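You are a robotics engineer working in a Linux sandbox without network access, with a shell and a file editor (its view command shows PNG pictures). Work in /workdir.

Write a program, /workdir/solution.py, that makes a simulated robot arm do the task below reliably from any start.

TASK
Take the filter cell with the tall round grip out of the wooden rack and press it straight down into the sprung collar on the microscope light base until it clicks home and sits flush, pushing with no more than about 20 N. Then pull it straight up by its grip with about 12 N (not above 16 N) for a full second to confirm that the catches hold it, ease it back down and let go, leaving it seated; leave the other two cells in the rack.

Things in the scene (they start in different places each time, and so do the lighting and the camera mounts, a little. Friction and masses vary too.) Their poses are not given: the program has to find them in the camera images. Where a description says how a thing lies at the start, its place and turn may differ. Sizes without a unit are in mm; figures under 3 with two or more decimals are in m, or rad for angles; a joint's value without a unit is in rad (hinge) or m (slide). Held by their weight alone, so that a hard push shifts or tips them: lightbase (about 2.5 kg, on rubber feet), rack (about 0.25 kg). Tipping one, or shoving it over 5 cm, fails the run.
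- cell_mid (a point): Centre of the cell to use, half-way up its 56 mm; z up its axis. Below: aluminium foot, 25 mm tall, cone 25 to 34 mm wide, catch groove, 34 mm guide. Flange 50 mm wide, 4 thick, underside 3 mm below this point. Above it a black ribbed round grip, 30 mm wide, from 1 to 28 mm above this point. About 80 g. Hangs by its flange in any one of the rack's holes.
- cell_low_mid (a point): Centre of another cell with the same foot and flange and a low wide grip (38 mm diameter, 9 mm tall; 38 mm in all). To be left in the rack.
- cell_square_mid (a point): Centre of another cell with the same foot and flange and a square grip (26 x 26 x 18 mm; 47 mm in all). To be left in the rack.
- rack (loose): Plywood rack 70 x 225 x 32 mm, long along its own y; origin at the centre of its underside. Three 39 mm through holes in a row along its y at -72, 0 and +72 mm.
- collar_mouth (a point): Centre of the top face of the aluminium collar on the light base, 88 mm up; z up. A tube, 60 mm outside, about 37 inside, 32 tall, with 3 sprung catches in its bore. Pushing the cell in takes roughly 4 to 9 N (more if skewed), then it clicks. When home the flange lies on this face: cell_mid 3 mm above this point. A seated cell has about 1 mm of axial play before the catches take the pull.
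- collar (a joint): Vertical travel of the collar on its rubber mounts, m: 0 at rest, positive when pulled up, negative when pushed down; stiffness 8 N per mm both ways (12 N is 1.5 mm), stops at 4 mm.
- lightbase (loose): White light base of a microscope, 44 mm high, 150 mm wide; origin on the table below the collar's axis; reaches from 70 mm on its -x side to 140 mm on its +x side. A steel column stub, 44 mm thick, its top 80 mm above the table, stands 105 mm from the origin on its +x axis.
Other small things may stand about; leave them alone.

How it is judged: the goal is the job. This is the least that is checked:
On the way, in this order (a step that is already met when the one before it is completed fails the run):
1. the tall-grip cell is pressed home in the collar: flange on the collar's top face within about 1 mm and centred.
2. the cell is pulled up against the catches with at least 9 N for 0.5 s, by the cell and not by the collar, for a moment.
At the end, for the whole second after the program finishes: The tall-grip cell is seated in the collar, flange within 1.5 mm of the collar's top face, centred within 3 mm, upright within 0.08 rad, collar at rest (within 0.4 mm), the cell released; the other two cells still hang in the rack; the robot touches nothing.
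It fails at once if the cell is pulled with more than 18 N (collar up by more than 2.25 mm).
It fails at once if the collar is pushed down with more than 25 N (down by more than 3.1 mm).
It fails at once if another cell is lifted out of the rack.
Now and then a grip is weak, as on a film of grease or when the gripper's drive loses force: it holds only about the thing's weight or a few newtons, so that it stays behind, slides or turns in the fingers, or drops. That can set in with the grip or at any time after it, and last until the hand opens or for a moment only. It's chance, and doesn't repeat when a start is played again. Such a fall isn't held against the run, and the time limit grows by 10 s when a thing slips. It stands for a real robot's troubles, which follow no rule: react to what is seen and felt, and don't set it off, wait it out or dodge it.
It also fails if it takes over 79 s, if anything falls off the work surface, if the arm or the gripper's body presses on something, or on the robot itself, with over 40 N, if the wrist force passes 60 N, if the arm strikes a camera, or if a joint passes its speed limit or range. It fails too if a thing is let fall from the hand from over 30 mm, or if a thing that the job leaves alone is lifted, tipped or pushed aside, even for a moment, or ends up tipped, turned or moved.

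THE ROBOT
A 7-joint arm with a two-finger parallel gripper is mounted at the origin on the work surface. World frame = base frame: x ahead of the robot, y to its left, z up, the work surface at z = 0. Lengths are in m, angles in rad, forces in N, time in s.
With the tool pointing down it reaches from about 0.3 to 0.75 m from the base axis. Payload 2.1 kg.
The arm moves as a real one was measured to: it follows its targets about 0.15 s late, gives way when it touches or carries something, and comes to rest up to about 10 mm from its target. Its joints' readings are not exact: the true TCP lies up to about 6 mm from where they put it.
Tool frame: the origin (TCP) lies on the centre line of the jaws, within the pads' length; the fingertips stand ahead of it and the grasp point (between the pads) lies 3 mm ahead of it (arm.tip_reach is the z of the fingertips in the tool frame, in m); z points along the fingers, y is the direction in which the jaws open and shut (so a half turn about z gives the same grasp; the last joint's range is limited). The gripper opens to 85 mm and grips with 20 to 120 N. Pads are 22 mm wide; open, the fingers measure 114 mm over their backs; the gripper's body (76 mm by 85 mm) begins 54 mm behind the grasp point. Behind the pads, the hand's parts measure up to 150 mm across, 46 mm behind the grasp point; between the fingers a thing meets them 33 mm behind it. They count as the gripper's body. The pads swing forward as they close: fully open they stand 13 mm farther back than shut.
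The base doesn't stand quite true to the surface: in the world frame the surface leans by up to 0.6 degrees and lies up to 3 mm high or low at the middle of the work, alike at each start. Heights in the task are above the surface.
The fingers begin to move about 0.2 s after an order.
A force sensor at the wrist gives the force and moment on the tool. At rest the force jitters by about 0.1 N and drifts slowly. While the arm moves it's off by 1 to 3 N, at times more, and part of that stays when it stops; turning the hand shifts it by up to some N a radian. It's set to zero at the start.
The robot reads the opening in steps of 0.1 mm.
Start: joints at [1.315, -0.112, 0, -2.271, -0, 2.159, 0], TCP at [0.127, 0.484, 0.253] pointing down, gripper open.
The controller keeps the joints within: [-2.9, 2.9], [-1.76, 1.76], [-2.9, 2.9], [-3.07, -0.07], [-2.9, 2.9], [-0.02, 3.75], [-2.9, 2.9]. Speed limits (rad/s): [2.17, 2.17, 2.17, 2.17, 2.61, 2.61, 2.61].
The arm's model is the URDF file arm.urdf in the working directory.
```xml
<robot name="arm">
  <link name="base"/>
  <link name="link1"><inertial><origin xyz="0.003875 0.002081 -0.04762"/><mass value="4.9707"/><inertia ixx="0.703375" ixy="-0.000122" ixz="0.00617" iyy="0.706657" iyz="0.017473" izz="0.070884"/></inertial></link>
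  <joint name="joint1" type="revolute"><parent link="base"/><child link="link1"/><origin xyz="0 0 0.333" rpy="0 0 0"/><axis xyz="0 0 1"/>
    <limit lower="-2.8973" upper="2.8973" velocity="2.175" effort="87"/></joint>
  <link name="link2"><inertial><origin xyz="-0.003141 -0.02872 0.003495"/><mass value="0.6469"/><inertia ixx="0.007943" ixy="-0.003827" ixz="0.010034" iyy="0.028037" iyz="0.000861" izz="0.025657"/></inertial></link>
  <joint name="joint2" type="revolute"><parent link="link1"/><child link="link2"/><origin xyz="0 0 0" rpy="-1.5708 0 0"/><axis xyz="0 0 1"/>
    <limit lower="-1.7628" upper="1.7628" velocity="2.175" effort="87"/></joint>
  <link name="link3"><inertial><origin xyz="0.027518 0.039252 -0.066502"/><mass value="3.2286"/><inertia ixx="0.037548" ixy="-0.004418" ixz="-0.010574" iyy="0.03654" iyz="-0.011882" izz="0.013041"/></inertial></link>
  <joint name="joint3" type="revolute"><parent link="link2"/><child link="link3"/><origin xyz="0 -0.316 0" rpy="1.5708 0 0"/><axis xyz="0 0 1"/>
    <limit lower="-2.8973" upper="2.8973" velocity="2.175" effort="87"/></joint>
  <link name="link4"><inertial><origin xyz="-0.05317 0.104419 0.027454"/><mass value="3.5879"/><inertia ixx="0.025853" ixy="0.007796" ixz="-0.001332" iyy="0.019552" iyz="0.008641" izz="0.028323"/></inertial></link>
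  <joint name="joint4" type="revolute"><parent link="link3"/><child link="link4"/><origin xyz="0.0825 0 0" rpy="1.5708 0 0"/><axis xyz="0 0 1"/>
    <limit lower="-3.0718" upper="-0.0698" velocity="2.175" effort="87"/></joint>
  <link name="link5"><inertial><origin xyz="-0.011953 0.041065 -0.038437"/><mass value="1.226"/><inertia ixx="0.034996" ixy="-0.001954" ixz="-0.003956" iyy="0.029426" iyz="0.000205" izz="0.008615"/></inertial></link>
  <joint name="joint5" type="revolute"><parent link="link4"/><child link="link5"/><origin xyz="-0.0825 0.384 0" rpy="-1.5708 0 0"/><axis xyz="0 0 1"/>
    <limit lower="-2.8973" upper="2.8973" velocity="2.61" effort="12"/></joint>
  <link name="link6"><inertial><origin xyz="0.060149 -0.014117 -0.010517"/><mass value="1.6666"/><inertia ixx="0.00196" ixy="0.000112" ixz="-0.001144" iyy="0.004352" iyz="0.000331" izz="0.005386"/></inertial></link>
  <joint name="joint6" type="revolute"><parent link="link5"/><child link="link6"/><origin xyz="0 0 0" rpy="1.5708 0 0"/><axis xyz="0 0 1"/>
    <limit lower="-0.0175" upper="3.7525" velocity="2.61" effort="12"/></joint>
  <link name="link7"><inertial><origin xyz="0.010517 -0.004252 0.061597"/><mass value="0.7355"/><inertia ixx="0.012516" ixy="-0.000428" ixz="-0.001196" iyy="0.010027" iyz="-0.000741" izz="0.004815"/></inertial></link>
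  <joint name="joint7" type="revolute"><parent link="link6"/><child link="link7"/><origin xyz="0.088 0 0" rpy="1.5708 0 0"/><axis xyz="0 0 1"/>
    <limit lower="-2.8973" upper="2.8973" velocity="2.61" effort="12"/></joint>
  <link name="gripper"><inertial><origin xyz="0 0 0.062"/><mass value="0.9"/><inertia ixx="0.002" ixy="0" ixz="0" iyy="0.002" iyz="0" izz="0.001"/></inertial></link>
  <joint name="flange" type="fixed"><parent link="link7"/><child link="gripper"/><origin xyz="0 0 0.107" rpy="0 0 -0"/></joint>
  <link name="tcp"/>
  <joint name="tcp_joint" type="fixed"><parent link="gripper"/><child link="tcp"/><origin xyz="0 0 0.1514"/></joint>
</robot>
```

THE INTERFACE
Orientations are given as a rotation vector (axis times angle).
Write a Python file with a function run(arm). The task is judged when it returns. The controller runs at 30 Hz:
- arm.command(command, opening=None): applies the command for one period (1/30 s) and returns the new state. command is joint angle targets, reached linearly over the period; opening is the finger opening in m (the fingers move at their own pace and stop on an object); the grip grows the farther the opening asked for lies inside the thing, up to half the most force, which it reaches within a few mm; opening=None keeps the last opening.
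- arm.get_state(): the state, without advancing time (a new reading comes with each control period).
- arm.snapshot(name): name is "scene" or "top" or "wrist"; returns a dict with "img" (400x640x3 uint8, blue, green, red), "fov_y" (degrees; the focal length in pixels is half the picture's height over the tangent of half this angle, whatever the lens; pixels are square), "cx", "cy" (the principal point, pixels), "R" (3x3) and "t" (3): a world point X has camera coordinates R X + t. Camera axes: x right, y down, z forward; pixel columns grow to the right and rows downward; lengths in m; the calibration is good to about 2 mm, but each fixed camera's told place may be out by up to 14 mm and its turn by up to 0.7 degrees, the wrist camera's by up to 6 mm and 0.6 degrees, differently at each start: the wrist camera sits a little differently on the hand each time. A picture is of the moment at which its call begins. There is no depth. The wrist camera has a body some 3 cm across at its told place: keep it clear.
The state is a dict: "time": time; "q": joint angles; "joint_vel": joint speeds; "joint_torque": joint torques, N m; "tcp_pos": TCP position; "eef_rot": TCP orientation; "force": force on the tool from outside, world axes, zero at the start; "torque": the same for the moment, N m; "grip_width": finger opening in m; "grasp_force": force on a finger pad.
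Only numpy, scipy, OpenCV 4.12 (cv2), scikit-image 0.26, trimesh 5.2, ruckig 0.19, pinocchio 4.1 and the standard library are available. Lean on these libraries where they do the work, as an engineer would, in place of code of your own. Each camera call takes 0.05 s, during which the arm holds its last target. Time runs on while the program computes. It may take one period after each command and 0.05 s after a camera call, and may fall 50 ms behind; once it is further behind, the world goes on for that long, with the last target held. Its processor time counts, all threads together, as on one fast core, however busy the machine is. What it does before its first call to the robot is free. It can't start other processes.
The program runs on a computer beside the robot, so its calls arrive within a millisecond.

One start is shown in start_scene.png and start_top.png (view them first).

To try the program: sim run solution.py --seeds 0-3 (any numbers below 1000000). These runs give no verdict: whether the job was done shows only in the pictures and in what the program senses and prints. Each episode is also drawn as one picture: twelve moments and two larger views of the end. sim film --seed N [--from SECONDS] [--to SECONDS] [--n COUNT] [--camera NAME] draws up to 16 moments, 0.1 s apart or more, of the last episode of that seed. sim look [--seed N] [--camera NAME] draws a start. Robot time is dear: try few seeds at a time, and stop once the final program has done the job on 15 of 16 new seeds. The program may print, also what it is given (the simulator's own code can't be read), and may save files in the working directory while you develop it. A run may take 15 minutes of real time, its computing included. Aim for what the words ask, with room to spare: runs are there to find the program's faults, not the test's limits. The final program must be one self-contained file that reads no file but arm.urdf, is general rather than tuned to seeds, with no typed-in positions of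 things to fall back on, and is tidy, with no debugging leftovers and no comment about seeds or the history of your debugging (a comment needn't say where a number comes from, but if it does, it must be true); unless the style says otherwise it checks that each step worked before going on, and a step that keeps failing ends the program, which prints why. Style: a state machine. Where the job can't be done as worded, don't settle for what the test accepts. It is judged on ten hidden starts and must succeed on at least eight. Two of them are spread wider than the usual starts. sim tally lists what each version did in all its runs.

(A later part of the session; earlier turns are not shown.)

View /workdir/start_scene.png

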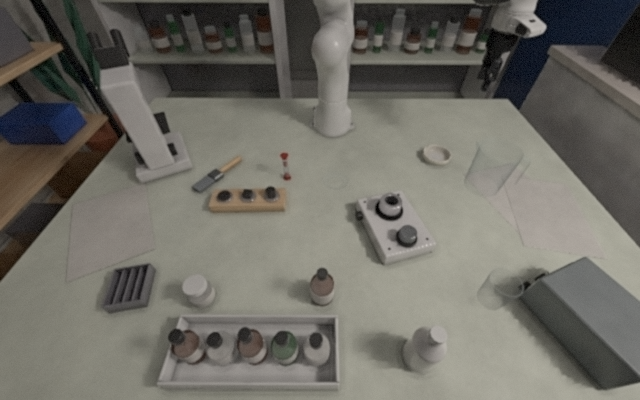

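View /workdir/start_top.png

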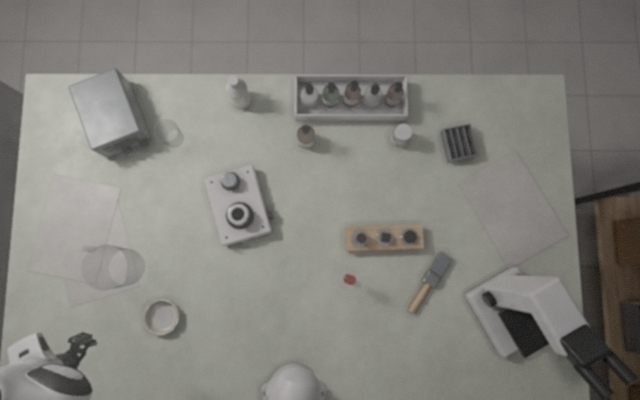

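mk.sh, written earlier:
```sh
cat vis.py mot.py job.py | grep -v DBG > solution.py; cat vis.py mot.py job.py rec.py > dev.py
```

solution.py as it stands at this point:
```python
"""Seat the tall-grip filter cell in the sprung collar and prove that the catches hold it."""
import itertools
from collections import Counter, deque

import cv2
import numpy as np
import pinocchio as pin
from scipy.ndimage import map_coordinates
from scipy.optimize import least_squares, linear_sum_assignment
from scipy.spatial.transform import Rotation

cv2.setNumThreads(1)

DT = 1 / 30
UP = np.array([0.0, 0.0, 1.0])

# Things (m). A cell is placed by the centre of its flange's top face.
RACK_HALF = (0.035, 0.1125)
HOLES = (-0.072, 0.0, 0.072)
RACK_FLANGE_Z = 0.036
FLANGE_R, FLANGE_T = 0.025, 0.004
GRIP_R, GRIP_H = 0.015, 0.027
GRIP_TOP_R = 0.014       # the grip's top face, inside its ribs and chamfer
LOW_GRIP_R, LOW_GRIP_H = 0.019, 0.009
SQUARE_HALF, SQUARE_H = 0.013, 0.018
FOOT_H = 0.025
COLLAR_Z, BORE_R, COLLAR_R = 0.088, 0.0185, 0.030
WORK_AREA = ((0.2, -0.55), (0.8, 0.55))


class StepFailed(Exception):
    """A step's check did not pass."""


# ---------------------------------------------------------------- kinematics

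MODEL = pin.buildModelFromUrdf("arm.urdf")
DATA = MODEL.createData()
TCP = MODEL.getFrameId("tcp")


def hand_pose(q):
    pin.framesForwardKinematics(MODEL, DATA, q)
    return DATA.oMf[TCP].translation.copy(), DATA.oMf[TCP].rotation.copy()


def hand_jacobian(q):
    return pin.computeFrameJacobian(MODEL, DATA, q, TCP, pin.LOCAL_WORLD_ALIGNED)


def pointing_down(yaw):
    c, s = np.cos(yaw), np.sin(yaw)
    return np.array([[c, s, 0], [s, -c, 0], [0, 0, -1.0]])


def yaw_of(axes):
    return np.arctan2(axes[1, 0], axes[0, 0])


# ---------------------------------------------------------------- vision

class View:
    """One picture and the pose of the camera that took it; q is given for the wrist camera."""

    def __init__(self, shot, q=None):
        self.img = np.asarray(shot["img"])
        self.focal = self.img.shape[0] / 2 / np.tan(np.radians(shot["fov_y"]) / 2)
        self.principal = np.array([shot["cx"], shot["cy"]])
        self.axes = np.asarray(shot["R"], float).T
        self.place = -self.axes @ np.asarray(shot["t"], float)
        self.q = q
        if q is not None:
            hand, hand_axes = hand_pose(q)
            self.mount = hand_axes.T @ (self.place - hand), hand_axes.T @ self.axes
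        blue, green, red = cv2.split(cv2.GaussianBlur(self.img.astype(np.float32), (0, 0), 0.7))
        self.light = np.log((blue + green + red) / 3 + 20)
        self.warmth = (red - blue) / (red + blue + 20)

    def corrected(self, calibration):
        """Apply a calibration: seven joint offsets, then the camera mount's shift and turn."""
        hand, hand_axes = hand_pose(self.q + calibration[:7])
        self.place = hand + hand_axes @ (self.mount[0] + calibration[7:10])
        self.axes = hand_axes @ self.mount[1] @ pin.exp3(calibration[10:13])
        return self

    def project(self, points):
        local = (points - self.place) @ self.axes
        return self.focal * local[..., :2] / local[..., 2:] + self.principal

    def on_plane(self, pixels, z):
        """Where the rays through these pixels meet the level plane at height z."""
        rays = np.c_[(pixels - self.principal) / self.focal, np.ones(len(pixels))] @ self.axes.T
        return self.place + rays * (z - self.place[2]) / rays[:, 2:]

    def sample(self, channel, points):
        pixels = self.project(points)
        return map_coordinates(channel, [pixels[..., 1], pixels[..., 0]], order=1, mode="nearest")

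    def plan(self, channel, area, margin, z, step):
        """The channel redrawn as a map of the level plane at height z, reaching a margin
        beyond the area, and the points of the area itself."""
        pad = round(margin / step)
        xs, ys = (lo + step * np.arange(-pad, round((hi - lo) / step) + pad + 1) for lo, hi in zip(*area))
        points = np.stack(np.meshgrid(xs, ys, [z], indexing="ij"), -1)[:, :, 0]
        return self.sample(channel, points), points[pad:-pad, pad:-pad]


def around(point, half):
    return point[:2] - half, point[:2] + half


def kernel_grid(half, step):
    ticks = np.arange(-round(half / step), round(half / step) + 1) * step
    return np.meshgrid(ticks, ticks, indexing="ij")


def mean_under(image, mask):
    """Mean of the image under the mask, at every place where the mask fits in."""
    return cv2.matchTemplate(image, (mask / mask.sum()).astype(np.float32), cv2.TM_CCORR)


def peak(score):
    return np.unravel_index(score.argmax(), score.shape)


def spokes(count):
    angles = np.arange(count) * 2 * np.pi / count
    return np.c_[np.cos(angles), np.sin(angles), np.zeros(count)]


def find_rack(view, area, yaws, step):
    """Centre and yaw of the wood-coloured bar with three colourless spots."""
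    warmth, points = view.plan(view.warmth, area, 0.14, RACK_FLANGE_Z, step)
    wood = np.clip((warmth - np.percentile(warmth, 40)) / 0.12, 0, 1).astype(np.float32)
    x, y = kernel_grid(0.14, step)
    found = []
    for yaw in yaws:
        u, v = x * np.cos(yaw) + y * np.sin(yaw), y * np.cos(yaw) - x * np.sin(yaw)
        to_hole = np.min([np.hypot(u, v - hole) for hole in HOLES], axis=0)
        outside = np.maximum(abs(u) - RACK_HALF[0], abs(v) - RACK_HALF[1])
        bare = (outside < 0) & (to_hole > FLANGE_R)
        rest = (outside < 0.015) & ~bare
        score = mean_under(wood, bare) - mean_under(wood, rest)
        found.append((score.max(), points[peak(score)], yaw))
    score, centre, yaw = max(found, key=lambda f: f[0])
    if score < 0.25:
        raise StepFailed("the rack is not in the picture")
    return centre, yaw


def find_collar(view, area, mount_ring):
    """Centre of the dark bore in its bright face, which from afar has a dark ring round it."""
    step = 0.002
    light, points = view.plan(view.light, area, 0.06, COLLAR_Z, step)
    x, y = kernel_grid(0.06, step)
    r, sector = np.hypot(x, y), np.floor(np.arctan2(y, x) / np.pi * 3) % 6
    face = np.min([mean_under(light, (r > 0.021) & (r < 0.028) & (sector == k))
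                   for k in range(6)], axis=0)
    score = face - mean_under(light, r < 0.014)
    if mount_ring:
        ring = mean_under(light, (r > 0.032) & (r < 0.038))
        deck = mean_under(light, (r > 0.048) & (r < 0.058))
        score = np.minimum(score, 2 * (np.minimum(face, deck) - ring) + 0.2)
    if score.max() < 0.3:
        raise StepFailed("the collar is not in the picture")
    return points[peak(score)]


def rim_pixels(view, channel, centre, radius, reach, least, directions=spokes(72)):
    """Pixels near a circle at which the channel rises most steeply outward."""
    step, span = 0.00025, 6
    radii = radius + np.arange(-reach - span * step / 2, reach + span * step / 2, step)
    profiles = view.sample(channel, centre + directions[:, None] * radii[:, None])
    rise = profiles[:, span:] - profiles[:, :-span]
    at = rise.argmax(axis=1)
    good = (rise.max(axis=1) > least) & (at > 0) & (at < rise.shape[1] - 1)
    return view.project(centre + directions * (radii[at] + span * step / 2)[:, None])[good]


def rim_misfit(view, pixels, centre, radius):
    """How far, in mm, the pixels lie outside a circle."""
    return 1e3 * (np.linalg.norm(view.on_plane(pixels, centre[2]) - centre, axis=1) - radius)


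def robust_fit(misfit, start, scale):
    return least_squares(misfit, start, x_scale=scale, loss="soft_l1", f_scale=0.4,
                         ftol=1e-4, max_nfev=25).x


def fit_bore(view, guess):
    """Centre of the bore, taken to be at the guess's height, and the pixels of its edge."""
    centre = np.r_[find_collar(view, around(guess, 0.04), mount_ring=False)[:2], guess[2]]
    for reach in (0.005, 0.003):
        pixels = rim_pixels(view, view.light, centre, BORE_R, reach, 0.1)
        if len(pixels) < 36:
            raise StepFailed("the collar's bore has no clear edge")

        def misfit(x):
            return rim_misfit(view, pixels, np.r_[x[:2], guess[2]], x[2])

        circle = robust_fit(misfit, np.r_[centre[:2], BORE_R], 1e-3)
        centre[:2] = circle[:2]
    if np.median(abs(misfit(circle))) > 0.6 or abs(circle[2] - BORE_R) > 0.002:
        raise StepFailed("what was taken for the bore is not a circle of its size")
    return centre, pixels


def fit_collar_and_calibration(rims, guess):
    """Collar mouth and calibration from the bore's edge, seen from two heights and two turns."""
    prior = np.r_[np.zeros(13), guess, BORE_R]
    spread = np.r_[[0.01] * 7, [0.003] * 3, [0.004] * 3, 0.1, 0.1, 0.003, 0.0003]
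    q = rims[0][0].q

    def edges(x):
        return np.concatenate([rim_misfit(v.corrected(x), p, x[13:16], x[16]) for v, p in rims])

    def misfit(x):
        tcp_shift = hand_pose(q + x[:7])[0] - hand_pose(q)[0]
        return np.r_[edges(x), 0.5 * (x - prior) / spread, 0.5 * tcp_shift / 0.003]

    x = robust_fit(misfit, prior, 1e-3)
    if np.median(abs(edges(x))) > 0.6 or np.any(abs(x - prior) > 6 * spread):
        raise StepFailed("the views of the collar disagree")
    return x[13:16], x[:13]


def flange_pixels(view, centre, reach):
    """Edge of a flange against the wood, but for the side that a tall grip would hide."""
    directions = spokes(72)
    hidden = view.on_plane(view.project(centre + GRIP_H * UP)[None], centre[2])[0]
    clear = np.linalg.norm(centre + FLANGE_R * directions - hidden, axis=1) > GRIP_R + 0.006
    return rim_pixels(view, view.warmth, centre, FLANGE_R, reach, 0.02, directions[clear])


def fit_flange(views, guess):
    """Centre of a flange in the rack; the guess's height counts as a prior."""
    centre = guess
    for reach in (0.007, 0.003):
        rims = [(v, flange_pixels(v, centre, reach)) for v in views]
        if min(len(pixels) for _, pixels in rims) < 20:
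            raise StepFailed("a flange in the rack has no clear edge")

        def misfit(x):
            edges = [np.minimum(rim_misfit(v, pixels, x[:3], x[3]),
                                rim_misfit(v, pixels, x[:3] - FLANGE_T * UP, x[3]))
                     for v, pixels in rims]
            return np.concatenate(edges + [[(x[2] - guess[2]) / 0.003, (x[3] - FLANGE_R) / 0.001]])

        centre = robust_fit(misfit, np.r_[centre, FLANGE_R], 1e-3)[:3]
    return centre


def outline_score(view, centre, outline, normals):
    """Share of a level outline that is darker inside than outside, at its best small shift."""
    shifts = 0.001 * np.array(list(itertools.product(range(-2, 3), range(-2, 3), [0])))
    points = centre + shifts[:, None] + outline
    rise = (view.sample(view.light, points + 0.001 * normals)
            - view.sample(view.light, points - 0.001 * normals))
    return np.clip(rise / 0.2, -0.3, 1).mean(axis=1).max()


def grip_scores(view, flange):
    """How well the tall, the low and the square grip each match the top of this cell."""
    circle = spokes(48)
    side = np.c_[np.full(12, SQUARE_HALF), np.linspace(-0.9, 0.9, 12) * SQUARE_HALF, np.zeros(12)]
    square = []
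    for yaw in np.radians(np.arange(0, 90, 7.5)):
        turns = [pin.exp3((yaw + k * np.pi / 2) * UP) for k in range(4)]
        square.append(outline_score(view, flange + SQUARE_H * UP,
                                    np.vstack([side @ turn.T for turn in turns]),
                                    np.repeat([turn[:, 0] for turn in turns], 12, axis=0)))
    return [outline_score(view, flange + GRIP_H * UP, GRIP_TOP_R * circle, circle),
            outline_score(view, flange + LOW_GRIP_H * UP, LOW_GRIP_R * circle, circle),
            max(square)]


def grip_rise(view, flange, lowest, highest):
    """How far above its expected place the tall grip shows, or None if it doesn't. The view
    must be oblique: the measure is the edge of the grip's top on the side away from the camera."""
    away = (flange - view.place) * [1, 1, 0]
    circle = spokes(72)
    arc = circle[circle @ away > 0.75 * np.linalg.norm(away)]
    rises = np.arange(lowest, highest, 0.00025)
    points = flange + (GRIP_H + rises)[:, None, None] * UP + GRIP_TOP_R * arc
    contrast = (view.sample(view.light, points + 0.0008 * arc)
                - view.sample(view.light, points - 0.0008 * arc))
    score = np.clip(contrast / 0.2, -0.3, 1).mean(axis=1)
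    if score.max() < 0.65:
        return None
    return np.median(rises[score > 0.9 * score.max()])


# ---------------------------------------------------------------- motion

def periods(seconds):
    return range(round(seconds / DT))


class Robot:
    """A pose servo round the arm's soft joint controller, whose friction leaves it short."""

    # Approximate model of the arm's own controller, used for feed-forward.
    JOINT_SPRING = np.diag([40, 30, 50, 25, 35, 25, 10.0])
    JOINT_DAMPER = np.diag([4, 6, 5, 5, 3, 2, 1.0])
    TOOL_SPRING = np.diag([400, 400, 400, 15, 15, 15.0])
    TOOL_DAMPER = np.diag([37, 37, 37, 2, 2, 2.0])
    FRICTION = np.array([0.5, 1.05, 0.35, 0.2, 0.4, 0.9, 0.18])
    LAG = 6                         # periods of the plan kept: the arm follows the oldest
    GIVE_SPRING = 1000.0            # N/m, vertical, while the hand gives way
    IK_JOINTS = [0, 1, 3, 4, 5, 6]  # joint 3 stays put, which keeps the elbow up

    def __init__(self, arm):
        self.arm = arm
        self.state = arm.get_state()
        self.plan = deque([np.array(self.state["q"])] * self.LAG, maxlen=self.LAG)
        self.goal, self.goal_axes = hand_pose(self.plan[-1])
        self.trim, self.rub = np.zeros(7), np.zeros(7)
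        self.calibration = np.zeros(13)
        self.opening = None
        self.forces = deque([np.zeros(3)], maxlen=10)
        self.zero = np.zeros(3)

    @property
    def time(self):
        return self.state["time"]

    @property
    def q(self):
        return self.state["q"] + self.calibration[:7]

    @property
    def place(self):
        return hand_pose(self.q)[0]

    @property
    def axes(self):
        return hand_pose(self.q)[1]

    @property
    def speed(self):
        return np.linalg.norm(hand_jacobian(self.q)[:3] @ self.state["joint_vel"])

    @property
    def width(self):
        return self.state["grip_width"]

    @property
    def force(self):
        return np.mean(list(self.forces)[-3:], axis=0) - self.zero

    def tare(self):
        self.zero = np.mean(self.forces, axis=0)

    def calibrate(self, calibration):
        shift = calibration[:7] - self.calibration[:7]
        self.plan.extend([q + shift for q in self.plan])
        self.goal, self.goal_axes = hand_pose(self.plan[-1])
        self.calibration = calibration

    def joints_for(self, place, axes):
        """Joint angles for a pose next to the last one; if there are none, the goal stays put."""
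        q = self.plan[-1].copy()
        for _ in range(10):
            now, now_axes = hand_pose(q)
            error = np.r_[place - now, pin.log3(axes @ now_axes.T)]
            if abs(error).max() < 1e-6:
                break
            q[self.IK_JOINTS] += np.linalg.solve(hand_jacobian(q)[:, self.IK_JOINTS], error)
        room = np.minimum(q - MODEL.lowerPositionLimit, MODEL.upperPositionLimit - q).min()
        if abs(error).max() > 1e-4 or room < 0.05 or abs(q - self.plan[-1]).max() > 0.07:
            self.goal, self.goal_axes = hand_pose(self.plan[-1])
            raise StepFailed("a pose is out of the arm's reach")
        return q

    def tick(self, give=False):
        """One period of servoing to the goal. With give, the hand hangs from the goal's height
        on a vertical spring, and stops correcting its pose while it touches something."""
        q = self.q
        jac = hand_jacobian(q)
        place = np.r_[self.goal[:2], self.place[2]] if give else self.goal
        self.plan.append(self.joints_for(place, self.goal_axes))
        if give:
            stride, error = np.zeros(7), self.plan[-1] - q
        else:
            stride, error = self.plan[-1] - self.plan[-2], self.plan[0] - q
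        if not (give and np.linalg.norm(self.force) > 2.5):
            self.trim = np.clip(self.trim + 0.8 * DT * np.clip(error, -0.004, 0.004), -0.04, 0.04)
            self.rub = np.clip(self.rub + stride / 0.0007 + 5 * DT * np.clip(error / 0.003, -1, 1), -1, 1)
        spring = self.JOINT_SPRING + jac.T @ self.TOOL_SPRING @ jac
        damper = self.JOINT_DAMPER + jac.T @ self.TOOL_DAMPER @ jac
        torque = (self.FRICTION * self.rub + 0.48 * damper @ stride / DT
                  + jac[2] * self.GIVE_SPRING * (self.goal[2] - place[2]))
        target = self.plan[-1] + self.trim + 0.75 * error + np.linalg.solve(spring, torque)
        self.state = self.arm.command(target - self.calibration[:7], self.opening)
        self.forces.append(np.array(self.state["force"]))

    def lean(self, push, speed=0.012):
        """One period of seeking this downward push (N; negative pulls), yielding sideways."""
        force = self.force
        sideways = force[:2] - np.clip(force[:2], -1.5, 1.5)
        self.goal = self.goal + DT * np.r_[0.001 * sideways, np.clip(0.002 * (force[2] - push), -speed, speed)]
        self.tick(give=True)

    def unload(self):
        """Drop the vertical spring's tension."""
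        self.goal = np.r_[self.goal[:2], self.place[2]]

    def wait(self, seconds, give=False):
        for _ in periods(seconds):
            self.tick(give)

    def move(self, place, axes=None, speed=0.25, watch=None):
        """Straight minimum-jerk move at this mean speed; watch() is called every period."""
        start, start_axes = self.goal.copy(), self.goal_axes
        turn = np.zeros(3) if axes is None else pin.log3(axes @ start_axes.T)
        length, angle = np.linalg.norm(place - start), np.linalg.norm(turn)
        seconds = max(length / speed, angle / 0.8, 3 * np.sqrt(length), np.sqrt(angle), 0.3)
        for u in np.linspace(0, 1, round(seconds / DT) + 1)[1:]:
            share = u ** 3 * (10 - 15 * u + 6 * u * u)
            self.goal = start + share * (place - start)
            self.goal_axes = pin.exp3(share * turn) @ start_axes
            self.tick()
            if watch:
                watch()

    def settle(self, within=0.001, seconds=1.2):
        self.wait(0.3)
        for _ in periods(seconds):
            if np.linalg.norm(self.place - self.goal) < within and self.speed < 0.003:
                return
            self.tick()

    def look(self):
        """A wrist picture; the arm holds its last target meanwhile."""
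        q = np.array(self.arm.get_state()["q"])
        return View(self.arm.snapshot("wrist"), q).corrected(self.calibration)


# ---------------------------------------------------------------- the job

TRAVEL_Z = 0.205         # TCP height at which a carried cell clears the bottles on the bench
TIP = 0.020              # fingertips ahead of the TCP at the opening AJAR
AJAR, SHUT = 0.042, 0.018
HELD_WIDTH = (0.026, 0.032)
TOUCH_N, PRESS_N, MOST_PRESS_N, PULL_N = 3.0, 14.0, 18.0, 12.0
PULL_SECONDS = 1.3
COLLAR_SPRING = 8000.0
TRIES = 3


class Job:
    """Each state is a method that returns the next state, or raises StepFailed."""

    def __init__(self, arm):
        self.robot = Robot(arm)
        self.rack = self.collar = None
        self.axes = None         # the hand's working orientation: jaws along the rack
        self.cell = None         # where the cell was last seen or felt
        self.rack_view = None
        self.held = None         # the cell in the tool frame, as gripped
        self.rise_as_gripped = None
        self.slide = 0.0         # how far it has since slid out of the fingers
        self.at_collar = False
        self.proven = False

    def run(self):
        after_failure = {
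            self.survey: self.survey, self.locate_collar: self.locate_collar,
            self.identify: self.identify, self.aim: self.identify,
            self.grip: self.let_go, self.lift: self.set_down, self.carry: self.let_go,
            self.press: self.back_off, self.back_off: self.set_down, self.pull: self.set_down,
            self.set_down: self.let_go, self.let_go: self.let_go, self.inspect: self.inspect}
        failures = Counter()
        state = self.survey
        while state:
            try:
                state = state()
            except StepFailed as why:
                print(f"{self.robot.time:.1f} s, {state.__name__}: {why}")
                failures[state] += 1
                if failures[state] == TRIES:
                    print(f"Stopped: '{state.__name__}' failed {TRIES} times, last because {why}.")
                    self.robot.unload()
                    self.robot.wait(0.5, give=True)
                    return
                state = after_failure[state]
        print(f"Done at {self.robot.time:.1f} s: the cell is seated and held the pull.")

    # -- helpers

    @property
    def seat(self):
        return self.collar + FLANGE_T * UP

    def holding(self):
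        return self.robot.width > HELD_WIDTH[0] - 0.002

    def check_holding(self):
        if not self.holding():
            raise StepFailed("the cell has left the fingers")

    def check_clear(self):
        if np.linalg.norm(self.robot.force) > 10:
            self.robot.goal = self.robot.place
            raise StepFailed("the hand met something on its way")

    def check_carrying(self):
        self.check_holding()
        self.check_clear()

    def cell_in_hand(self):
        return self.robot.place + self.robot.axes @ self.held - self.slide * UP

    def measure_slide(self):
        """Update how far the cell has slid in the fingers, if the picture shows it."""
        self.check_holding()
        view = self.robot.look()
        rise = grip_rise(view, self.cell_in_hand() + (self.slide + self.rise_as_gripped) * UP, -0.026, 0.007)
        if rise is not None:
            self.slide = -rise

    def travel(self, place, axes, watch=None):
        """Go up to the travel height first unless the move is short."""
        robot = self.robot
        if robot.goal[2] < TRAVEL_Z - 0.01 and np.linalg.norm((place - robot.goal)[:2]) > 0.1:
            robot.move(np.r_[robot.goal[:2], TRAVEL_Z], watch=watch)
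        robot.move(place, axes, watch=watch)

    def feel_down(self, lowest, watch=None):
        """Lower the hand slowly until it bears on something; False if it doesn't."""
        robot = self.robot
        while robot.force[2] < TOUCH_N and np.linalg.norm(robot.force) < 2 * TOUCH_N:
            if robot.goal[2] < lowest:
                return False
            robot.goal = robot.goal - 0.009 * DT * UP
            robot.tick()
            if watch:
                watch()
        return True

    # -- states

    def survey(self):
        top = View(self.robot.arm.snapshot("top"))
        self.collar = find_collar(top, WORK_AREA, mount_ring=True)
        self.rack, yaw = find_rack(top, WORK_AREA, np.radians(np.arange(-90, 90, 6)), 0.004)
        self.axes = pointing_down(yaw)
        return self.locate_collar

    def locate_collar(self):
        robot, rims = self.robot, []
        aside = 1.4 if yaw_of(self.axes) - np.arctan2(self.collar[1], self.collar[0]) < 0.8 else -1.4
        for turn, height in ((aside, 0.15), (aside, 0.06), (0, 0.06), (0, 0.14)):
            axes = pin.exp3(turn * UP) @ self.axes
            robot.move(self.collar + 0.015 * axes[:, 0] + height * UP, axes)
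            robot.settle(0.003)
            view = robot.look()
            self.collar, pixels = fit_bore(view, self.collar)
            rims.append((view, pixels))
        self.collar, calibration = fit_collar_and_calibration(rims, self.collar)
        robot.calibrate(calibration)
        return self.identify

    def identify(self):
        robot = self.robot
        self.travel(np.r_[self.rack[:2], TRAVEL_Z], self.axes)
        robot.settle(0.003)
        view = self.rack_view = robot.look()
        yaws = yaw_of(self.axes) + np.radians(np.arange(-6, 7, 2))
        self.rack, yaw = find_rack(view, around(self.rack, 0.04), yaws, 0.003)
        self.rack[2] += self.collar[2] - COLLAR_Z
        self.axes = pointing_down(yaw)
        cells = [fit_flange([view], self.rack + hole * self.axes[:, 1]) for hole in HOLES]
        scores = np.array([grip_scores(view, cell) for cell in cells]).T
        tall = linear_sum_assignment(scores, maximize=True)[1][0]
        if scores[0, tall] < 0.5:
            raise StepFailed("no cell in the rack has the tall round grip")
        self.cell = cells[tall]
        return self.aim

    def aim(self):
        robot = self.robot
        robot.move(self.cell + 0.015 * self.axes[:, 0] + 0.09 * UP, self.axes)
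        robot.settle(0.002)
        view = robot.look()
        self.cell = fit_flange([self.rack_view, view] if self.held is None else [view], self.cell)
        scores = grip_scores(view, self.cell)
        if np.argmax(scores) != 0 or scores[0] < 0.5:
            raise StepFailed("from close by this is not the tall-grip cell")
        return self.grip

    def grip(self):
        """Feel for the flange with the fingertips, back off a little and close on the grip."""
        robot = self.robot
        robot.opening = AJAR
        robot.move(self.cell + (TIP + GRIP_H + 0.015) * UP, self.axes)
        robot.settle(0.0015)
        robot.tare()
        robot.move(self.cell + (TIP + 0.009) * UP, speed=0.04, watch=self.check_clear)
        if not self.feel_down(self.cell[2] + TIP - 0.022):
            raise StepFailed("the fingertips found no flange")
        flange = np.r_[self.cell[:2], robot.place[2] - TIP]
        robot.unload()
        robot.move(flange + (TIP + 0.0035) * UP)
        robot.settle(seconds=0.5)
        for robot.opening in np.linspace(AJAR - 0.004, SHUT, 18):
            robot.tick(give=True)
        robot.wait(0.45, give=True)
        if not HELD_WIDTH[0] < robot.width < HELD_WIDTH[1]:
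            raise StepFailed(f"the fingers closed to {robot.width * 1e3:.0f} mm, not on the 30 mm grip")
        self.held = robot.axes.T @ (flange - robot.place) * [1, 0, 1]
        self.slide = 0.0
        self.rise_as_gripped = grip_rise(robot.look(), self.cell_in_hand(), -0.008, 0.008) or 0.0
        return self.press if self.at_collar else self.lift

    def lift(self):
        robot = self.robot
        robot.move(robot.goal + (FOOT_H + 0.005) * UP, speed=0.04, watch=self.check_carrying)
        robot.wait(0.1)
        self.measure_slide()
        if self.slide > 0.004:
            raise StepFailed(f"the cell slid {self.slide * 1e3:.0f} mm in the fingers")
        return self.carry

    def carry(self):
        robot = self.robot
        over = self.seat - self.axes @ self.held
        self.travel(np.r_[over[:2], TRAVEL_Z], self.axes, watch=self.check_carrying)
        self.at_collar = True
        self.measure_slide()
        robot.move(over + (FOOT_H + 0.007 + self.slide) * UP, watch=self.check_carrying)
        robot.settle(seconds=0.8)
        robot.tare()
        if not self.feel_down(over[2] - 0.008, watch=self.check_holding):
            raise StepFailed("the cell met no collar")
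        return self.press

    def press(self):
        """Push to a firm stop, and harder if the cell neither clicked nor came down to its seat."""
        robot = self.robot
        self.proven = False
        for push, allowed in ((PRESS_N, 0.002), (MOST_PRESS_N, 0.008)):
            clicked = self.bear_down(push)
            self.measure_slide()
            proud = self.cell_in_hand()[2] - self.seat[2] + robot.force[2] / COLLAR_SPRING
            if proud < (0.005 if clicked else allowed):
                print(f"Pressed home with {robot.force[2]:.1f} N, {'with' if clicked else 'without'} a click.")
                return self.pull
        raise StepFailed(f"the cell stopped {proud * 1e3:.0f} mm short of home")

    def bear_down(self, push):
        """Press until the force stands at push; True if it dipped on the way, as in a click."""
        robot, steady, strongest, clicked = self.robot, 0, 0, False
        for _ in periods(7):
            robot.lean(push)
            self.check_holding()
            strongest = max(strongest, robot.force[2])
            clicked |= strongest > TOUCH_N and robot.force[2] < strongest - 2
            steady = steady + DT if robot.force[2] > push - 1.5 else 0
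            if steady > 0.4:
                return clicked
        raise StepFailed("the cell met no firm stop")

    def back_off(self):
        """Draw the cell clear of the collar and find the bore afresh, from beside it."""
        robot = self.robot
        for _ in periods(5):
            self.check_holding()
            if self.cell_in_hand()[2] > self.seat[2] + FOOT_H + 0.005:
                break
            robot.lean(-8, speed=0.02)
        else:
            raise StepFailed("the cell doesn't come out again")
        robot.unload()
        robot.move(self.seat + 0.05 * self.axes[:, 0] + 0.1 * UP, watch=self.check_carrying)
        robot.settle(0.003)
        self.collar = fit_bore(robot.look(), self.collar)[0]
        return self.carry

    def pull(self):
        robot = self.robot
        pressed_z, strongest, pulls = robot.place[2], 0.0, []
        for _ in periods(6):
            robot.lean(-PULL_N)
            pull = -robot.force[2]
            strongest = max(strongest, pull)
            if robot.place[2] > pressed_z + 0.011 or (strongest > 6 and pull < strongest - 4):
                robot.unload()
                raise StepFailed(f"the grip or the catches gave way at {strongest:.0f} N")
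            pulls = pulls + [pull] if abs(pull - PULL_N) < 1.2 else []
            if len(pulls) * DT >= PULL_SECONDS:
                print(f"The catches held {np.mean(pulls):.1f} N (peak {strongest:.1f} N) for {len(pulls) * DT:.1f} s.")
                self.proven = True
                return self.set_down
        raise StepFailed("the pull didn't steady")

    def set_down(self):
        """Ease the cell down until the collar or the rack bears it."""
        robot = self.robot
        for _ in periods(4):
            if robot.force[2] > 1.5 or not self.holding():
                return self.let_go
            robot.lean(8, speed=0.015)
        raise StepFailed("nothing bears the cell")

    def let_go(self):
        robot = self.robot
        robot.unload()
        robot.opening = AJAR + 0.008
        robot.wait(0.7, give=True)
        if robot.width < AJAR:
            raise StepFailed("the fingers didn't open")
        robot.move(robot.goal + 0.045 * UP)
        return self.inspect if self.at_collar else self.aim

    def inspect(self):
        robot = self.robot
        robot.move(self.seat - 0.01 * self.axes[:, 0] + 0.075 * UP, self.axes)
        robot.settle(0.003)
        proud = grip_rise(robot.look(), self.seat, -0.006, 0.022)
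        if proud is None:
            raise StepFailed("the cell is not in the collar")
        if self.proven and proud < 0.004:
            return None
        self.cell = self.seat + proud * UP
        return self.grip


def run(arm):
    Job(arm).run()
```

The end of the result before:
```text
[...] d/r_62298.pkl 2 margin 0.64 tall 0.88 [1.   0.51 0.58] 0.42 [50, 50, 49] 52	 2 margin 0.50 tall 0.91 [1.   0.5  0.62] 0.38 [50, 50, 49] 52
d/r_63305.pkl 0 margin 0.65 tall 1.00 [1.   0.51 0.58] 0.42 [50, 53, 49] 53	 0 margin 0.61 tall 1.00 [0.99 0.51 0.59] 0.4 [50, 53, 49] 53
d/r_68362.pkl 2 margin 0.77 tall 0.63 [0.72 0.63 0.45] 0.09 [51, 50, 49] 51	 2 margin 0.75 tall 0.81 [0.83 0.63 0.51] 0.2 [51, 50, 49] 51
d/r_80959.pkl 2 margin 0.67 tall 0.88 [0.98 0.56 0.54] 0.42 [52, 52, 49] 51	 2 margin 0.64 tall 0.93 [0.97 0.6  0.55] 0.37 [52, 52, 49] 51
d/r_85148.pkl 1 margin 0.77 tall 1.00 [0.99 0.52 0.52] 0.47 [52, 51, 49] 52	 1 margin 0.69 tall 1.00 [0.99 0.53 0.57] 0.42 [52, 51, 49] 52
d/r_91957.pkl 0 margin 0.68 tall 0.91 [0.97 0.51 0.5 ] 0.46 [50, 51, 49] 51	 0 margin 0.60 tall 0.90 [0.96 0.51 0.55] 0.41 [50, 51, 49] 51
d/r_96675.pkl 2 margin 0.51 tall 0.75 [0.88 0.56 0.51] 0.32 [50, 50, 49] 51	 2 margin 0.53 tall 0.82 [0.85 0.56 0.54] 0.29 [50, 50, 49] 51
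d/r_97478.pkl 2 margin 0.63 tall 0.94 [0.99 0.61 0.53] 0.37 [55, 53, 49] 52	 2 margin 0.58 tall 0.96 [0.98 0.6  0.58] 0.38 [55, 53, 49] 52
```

```bash
cd /workdir; python3 - <<'E'
exec(open('ed.py').read())
m=between(m,'    def move','    def settle','''    def move(self, place, axes=None, speed=0.25, watch=None):
        """Straight minimum-jerk move at this mean speed or less, stopped by any collision.
        watch() is called every period."""
        start, start_axes = self.goal.copy(), self.goal_axes
        turn = np.zeros(3) if axes is None else pin.log3(axes @ start_axes.T)
        length, angle = np.linalg.norm(place - start), np.linalg.norm(turn)
        swing = abs(azimuth(place) - azimuth(start))
        seconds = max(length / speed, 3 * np.sqrt(length), swing + 1.25 * angle, np.sqrt(angle), 0.3)
        for u in np.linspace(0, 1, round(seconds / DT) + 1)[1:]:
            share = u ** 3 * (10 - 15 * u + 6 * u * u)
            self.goal = start + share * (place - start)
            self.goal_axes = pin.exp3(share * turn) @ start_axes
            self.tick()
            if u > 0.3 and np.linalg.norm(self.force) > self.COLLISION_N:
                self.goal = self.place
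                raise StepFailed("the hand met something on its way")
            if watch:
                watch()

''').replace('u > 0.3 and np','u * seconds > 0.2 and np')
m=rep(m,"    IK_JOINTS =","    COLLISION_N = 12.0\n    IK_JOINTS =")
m=rep(m,'''    @property
    def force''','''    @property
    def pad_force(self):
        return self.state["grasp_force"]

    @property
    def force''')
m=rep(m,"""        self.trim, self.rub = np.zeros(7), np.zeros(7)
""","""        self.trim = np.zeros(7)     # integrated joint error
        self.rub = np.zeros(7)      # share of each joint's friction being made up for, -1 to 1
""")
m=rep(m,"""        self.goal = self.goal + DT * np.r_[0.001 * sideways, np.clip(0.002 * (force[2] - push), -speed, speed)]
""","""        climb = np.clip(0.002 * (force[2] - push), -speed, speed)
        self.goal = self.goal + DT * np.r_[0.001 * sideways, climb]
""")
v=between(v,'def yaw_of','# ------','''def azimuth(vector):
    return np.arctan2(vector[1], vector[0])


''')
v=rep(v,'COLLAR_Z, BORE_R, COLLAR_R = 0.088, 0.0185, 0.030','COLLAR_Z, BORE_R = 0.088, 0.0185')
v=rep(v,'''"""Seat the tall-grip filter cell in the sprung collar and prove that the catches hold it."""''','''"""Seat the tall-grip filter cell in the sprung collar and prove that the catches hold it.

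The top camera finds the collar and the rack roughly. Four wrist pictures of the collar's bore
then fix its place together with the errors of the camera's mount and the joints' readings.
Heights are found by touch; pressing and pulling are done under force control. See Job.
"""''')
j='''

# ---------------------------------------------------------------- the job

TRAVEL_Z = 0.205         # TCP height at which a carried cell clears the bottles on the bench
AJAR, SHUT = 0.042, 0.018   # openings: round the grip but over the flange; well inside the grip
TIP = 0.020              # fingertips ahead of the TCP when ajar
HELD_WIDTH = (0.026, 0.032)
FIRM_N = 40.0            # least pad force of a sound grip
TOUCH_N, PRESS_N, MOST_PRESS_N, PULL_N = 3.0, 14.0, 18.0, 12.0
PULL_SECONDS = 1.3
COLLAR_SPRING = 8000.0
TRIES = 3


class Job:
    """The state machine. Each state is a method that returns the next state or raises StepFailed.

    survey > locate_collar > identify > aim > grip > lift > carry > press > pull > set_down
    > let_go > inspect. After a slip the cell is set down, let go and gripped anew where it is.
    """

    def __init__(self, arm):
        self.robot = Robot(arm)
        self.rack = self.collar = self.rack_view = None
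        self.axes = None             # the hand's working orientation: jaws along the rack
        self.cell = None             # where the cell was last seen
        self.held = None             # the cell in the tool frame, as gripped
        self.rise_as_gripped = 0.0   # what grip_rise read then
        self.slide = 0.0             # how far it has since slid out of the fingers
        self.at_collar = False
        self.proven = False          # the catches have held the pull
        self.failures = Counter()

    def run(self):
        after_failure = {
            self.aim: self.identify, self.grip: self.let_go, self.lift: self.set_down,
            self.carry: self.regain, self.press: self.back_off, self.back_off: self.set_down,
            self.relocate: self.regain, self.pull: self.set_down}
        state = self.survey
        while state:
            try:
                state = state()
            except StepFailed as why:
                print(f"{self.robot.time:.1f} s, {state.__name__}: {why}")
                self.failures[state] += 1
                if self.failures[state] == TRIES:
                    print(f"Stopped: '{state.__name__}' failed {TRIES} times, last because {why}.")
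                    self.robot.unload()
                    self.robot.wait(0.5, give=True)
                    return
                state = after_failure.get(state, state)
        print(f"Done at {self.robot.time:.1f} s: the cell is seated and held the pull.")

    # -- helpers

    @property
    def seat(self):
        return self.collar + FLANGE_T * UP

    def sidestep(self, state):
        """A change of viewpoint for each failure of a state, to get clear of glare and shadow."""
        return 0.012 * self.failures[state] * self.axes[:, 0]

    def holding(self):
        return self.robot.width > HELD_WIDTH[0] - 0.002

    def check_holding(self):
        if not self.holding():
            raise StepFailed("the cell has left the fingers")

    def check_firm(self):
        self.check_holding()
        if self.robot.pad_force < FIRM_N:
            raise StepFailed(f"the grip is weak ({self.robot.pad_force:.0f} N on the pads)")

    def cell_in_hand(self):
        return self.robot.place + self.robot.axes @ self.held - self.slide * UP

    def measure_slide(self):
        """Update how far the cell has slid in the fingers, if the picture shows it."""
        self.check_holding()
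        unmoved = self.cell_in_hand() + (self.slide + self.rise_as_gripped) * UP
        rise = grip_rise(self.robot.look(), unmoved, -0.026, 0.007)
        if rise is not None:
            self.slide = -rise
        print('DBG slide', self.robot.time, rise)

    def travel(self, place, watch=None):
        """Move with the working orientation, first rising to the travel height if it is far."""
        robot = self.robot
        if robot.goal[2] < TRAVEL_Z - 0.01 and np.linalg.norm((place - robot.goal)[:2]) > 0.04:
            robot.move(np.r_[robot.goal[:2], TRAVEL_Z], watch=watch)
        robot.move(place, self.axes, watch=watch)

    def feel_down(self, lowest, watch=None):
        """Lower the hand slowly until it bears on something; False if it doesn't."""
        robot = self.robot
        while robot.force[2] < TOUCH_N and np.linalg.norm(robot.force) < 2 * TOUCH_N:
            if robot.goal[2] < lowest:
                return False
            robot.goal = robot.goal - 0.009 * DT * UP
            robot.tick()
            if watch:
                watch()
        return True

    def bear_down(self, push):
        """Press until the force stands at push; True if it dipped on the way, as in a click."""
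        robot, steady, strongest, clicked = self.robot, 0, 0, False
        for _ in periods(7):
            robot.lean(push)
            self.check_holding()
            strongest = max(strongest, robot.force[2])
            clicked |= strongest > TOUCH_N and robot.force[2] < strongest - 2
            steady = steady + DT if robot.force[2] > push - 1.5 else 0
            if steady > 0.4:
                return clicked
        raise StepFailed("the cell met no firm stop")

    # -- states

    def survey(self):
        """Find the collar and the rack roughly, from the top camera."""
        top = View(self.robot.arm.snapshot("top"))
        self.collar = find_collar(top, WORK_AREA, mount_ring=True)
        self.rack, yaw = find_rack(top, WORK_AREA, np.radians(np.arange(-90, 90, 6)), 0.004)
        self.axes = pointing_down(yaw)
        return self.locate_collar

    def locate_collar(self):
        """Look at the bore from four poses; fit its place and the calibration."""
        robot, rims = self.robot, []
        aside = 1.4 if azimuth(self.axes[:, 0]) - azimuth(self.collar) < 0.8 else -1.4
        for turn, height in ((aside, 0.15), (aside, 0.06), (0, 0.06), (0, 0.14)):
            turned = pin.exp3(turn * UP)
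            offset = 0.015 * self.axes[:, 0] + self.sidestep(self.locate_collar) + height * UP
            robot.move(self.collar + turned @ offset, turned @ self.axes)
            robot.settle(0.003)
            view = robot.look()
            self.collar, pixels = fit_bore(view, self.collar)
            rims.append((view, pixels))
        self.collar, calibration = fit_collar_and_calibration(rims, self.collar)
        robot.calibrate(calibration)
        print('DBG cal', self.collar*1e3, calibration*1e3)
        return self.identify

    def identify(self):
        """Look at the whole rack and decide which cell has which grip."""
        robot = self.robot
        self.travel(np.r_[self.rack[:2], TRAVEL_Z] + self.sidestep(self.identify))
        robot.settle(0.003)
        view = self.rack_view = robot.look()
        yaws = azimuth(self.axes[:, 0]) + np.radians(np.arange(-6, 7, 2))
        self.rack, yaw = find_rack(view, around(self.rack, 0.04), yaws, 0.003)
        self.rack[2] += self.collar[2] - COLLAR_Z
        self.axes = pointing_down(yaw)
        cells = [fit_flange([view], self.rack + hole * self.axes[:, 1]) for hole in HOLES]
        scores = np.array([grip_scores(view, cell) for cell in cells]).T
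        tall = linear_sum_assignment(scores, maximize=True)[1][0]
        print('DBG id', scores.ravel(), tall)
        if scores[0, tall] < 0.5:
            raise StepFailed("no cell in the rack has the tall round grip")
        self.cell = cells[tall]
        return self.aim

    def aim(self):
        """Confirm the chosen cell and measure its place from close by."""
        robot = self.robot
        robot.move(self.cell + 0.015 * self.axes[:, 0] - self.sidestep(self.aim) + 0.09 * UP, self.axes)
        robot.settle(0.002)
        view = robot.look()
        untouched = self.held is None
        self.cell = fit_flange([self.rack_view, view] if untouched else [view], self.cell)
        scores = grip_scores(view, self.cell)
        print('DBG aim', self.cell*1e3, np.array(scores))
        if np.argmax(scores) != 0 or scores[0] < 0.5:
            raise StepFailed("from close by this is not the tall-grip cell")
        return self.grip

    def grip(self):
        """Feel for the flange with the fingertips, rise a little and close on the grip."""
        robot = self.robot
        robot.opening = AJAR
        robot.move(self.cell + (TIP + GRIP_H + 0.015) * UP, self.axes)
        robot.settle(0.0015)
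        robot.tare()
        robot.move(self.cell + (TIP + 0.009) * UP, speed=0.04)
        if not self.feel_down(self.cell[2] + TIP - 0.022):
            raise StepFailed("the fingertips found no flange")
        print('DBG touch', robot.time, (robot.place-self.cell-TIP*UP)*1e3)
        flange = np.r_[self.cell[:2], robot.place[2] - TIP]
        robot.unload()
        robot.move(flange + (TIP + 0.0035) * UP)
        robot.settle(seconds=0.5)
        for opening in np.linspace(AJAR - 0.004, SHUT, 18):
            robot.opening = opening
            robot.tick(give=True)
        robot.wait(0.45, give=True)
        self.held = robot.axes.T @ (flange - robot.place) * [1, 0, 1]
        self.slide = 0.0
        if not HELD_WIDTH[0] < robot.width < HELD_WIDTH[1]:
            raise StepFailed(f"the fingers closed to {robot.width * 1e3:.0f} mm, not on the 30 mm grip")
        self.check_firm()
        self.rise_as_gripped = grip_rise(robot.look(), self.cell_in_hand(), -0.01, 0.008) or 0.0
        print('DBG grip', robot.time, robot.width, self.held*1e3, self.rise_as_gripped, robot.force)
        return self.press if self.at_collar else self.lift

    def lift(self):
        """Draw the foot out of its hole and see that the cell came along."""
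        robot = self.robot
        robot.move(robot.goal + (FOOT_H + 0.005) * UP, speed=0.04, watch=self.check_firm)
        robot.wait(0.1)
        self.measure_slide()
        if self.slide > 0.004:
            raise StepFailed(f"the cell slid {self.slide * 1e3:.0f} mm in the fingers")
        return self.carry

    def carry(self):
        """Bring the cell over the collar and lower it on to the catches."""
        robot = self.robot
        home = self.seat - self.axes @ self.held
        self.travel(np.r_[home[:2], TRAVEL_Z], watch=self.check_holding)
        self.at_collar = True
        self.measure_slide()
        robot.move(home + (FOOT_H + 0.007 + self.slide) * UP, watch=self.check_holding)
        robot.settle(seconds=0.8)
        robot.tare()
        if not self.feel_down(home[2] - 0.008, watch=self.check_holding):
            raise StepFailed("the cell met no collar")
        return self.press

    def press(self):
        """Push to a firm stop, and harder if the cell isn't plainly home by then."""
        robot = self.robot
        self.proven = False
        for push, allowed in ((PRESS_N, 0.002), (MOST_PRESS_N, 0.008)):
            clicked = self.bear_down(push)
            self.measure_slide()
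            proud = self.cell_in_hand()[2] - self.seat[2] + robot.force[2] / COLLAR_SPRING
            print('DBG press', robot.time, clicked, proud*1e3, robot.force, (self.cell_in_hand()-self.seat)*1e3)
            if proud < (max(allowed, 0.005) if clicked else allowed):
                print(f"Pressed with {robot.force[2]:.1f} N, {'with' if clicked else 'without'} a click.")
                return self.pull
        raise StepFailed(f"the cell stopped {proud * 1e3:.0f} mm short of home")

    def pull(self):
        """Hold a steady pull; let up at once if the hand rises or the force collapses."""
        robot = self.robot
        pressed_z, strongest, pulls = robot.place[2], 0.0, []
        for _ in periods(6):
            robot.lean(-PULL_N)
            pull = -robot.force[2]
            strongest = max(strongest, pull)
            if robot.place[2] > pressed_z + 0.011 or (strongest > 6 and pull < strongest - 4):
                robot.unload()
                raise StepFailed(f"the grip or the catches gave way at {strongest:.0f} N")
            if pull > 0 and robot.pad_force < FIRM_N:
                robot.unload()
                raise StepFailed(f"the grip went weak at {pull:.0f} N")
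            pulls = pulls + [pull] if abs(pull - PULL_N) < 1.2 else []
            if len(pulls) * DT >= PULL_SECONDS:
                print(f"The catches held {np.mean(pulls):.1f} N for {PULL_SECONDS} s (peak {strongest:.1f} N).")
                print('DBG pull', robot.time, (robot.place[2]-pressed_z)*1e3, robot.force)
                self.proven = True
                return self.set_down
        raise StepFailed("the pull didn't steady")

    def set_down(self):
        """Ease the cell down until the collar or the rack bears it."""
        robot = self.robot
        for _ in periods(4):
            if robot.force[2] > 1.5 or not self.holding():
                return self.let_go
            robot.lean(8, speed=0.015)
        raise StepFailed("nothing bears the cell")

    def let_go(self):
        robot = self.robot
        robot.unload()
        robot.opening = AJAR + 0.008
        robot.wait(0.7, give=True)
        if robot.width < AJAR:
            raise StepFailed("the fingers didn't open")
        if robot.goal[2] < TRAVEL_Z - 0.045:
            robot.move(robot.goal + 0.045 * UP)
        return self.inspect if self.at_collar else self.aim

    def inspect(self):
        """See how the cell sits in the collar; grip it again unless it is seated and proven."""
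        robot = self.robot
        robot.move(self.seat - 0.01 * self.axes[:, 0] + self.sidestep(self.inspect) + 0.075 * UP, self.axes)
        robot.settle(0.003)
        proud = grip_rise(robot.look(), self.seat, -0.008, 0.022)
        print('DBG inspect', proud)
        if proud is None:
            raise StepFailed("the cell is not to be seen in the collar")
        if self.proven and proud < 0.004:
            return None
        self.cell = self.seat + proud * UP
        return self.grip

    def back_off(self):
        """Draw a cell that would not go home clear of the collar."""
        robot = self.robot
        for _ in periods(5):
            self.check_holding()
            if self.cell_in_hand()[2] > self.seat[2] + FOOT_H + 0.005:
                robot.unload()
                return self.relocate
            robot.lean(-8, speed=0.02)
        raise StepFailed("the cell doesn't come out again")

    def relocate(self):
        """Find the bore afresh, looking past the cell in the hand."""
        robot = self.robot
        robot.move(self.seat + 0.05 * self.axes[:, 0] + 0.1 * UP, watch=self.check_holding)
        robot.settle(0.003)
        self.collar = fit_bore(robot.look(), self.collar)[0]
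        return self.carry

    def regain(self):
        """Carry on if the cell is still held; else look for it in the hole it fell towards."""
        if self.holding():
            return self.carry
        to_rack, to_collar = (np.linalg.norm((self.robot.place - hole)[:2]) for hole in (self.cell, self.collar))
        if min(to_rack, to_collar) > 0.06:
            raise StepFailed("the cell fell on the bench, and one that lies on its side can't be picked up")
        self.at_collar = to_collar <= to_rack or self.at_collar
        return self.let_go


def run(arm):
    np.set_printoptions(precision=2,suppress=True,linewidth=200) # DBG
    Job(arm).run()
'''
save()
E
sh mk.sh; python3 - <<'E'
from solution import *
class A:
    def get_state(s): return dict(q=np.array([1.315,-.112,0,-2.271,0,2.159,0]),time=0,force=np.zeros(3))
    def command(s,q,o): return dict(q=r.plan[-1],time=0,force=np.zeros(3))
for col,rk,yaw in (((.72,.25),(.7,-.3),.6),((.3,.12),(.3,-.2),-1.5),((.35,.4),(.3,-.45),1.5),((.4,-.3),(.45,.35),.7),((.75,0.05),(.33,-.1),-.9)):
    r=Robot(A()); Q=[]; w=lambda:Q.append(r.plan[-1]); ax=pointing_down(yaw); c=np.r_[col,.088]
    try:
        a=1.4 if yaw-azimuth(c)<.8 else -1.4
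        for t,h in((a,.15),(a,.06),(0,.06),(0,.14)): T=pin.exp3(t*UP); r.move(c+T@(.015*ax[:,0]+h*UP),T@ax,watch=w)
        for p in ((*rk,.205),(*rk,.06),(*rk,.205),(*col,.205),(*col,.12)): r.move(np.array(p),ax,watch=w)
        print('ok',abs(np.diff(Q,axis=0)).max(0).round(3)*30)
    except StepFailed as e: print(col,rk,e,r.goal)
E
(cat dev.py inj.py; echo "TRIG=lambda x,s:.1<x['tcp_pos'][2]<.16 and x['tcp_pos'][1]>0.03 and x['tcp_pos'][1]>0 and x['time']>22
DUR=.4;OPEN=.033;SPOOF=lambda x,s:.0285") > i4.py
(sed 's/^        robot.calibrate(calibration)/&; self.collar=self.collar+[.008,.007,0]/' dev.py) > i5.py
for k in 4 5; do sim run i$k.py --seeds 1$((k+4)) | grep -v 'DBG \(cal\|id\|aim\)'; done
```

```text
ok [0.81 0.81 0.   1.2  0.   0.45 1.47]
ok [1.17 0.75 0.   0.45 0.   0.87 1.47]
ok [1.44 0.75 0.   0.69 0.   0.57 1.56]
ok [1.26 0.69 0.   0.63 0.   0.54 1.44]
ok [0.9  1.08 0.   1.59 0.   0.93 1.47]
seed 18: ran (39.24 s, 0.06 s of it while the program computed)
  peaks (forces smoothed over 0.04 s; joint_speed as a share of its limit): {'wrist_N': 19.01, 'joint_speed': 0.55}
  printed:
    DBG touch 15.5417 [-0.63  1.32  0.05]
    DBG grip 17.7083 0.02816 [-1.21 -0.   24.91] -0.0006249999999999919 [0.31 0.26 0.36]
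    DBG slide 18.625 -0.00012499999999997582
    DBG slide 21.9417 2.42861286636753e-17
    INJECT 22.5917 [0.5  0.29 0.16]
    23.8 s, carry: the cell has left the fingers
    DBG inspect 0.0005000000000000074
    28.6 s, grip: the hand met something on its way
    DBG inspect 0.0006250000000000075
    33.0 s, grip: the hand met something on its way
    DBG inspect 0.0010000000000000078
    37.4 s, grip: the hand met something on its way
    Stopped: 'grip' failed 3 times, last because the hand met something on its way.
    d/r_80959.pkl
seed 18 drawn, picture: /workdir/pics/film_34_18.png
1 run
seed 19: ran (44.07 s, 0.07 s of it while the program computed)
  peaks (forces smoothed over 0.04 s; joint_speed as a share of its limit): {'wrist_N': 16.98, 'joint_speed': 0.56}
  printed:
    DBG touch 14.7833 [-0.9   0.43  0.25]
    DBG grip 16.95 0.02816 [-1.28 -0.   24.89] -0.0011249999999999923 [ 0.03 -0.02  0.03]
    DBG slide 17.8667 0.0002500000000000245
    DBG slide 20.5833 0.0002500000000000245
    DBG slide 24.6333 2.42861286636753e-17
    DBG press 24.6333 False 24.393851607277934 [-1.47 -0.35 13.76] [-0.39 -1.24 22.67]
    DBG slide 25.45 -0.00012499999999997582
    DBG press 25.45 False 24.095000511774675 [-1.79 -0.3  17.64] [-0.52 -1.28 21.89]
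    25.4 s, press: the cell stopped 24 mm short of home
    DBG slide 28.95 0.0002500000000000245
    DBG slide 35.4667 0.0001250000000000244
    DBG press 35.4667 True -0.4058613520522944 [-0.83 -0.25 13.77] [ 0.1   0.14 -2.13]
    Pressed with 13.8 N, with a click.
    The catches held 11.8 N for 1.3 s (peak 12.1 N).
    DBG pull 39.1833 5.790067652751918 [ -1.53  -1.15 -12.05]
    DBG inspect -0.0036249999999999963
    Done at 42.7 s: the cell is seated and held the pull.
    d/r_31477.pkl
seed 19 drawn, picture: /workdir/pics/film_35_19.png
1 run
```

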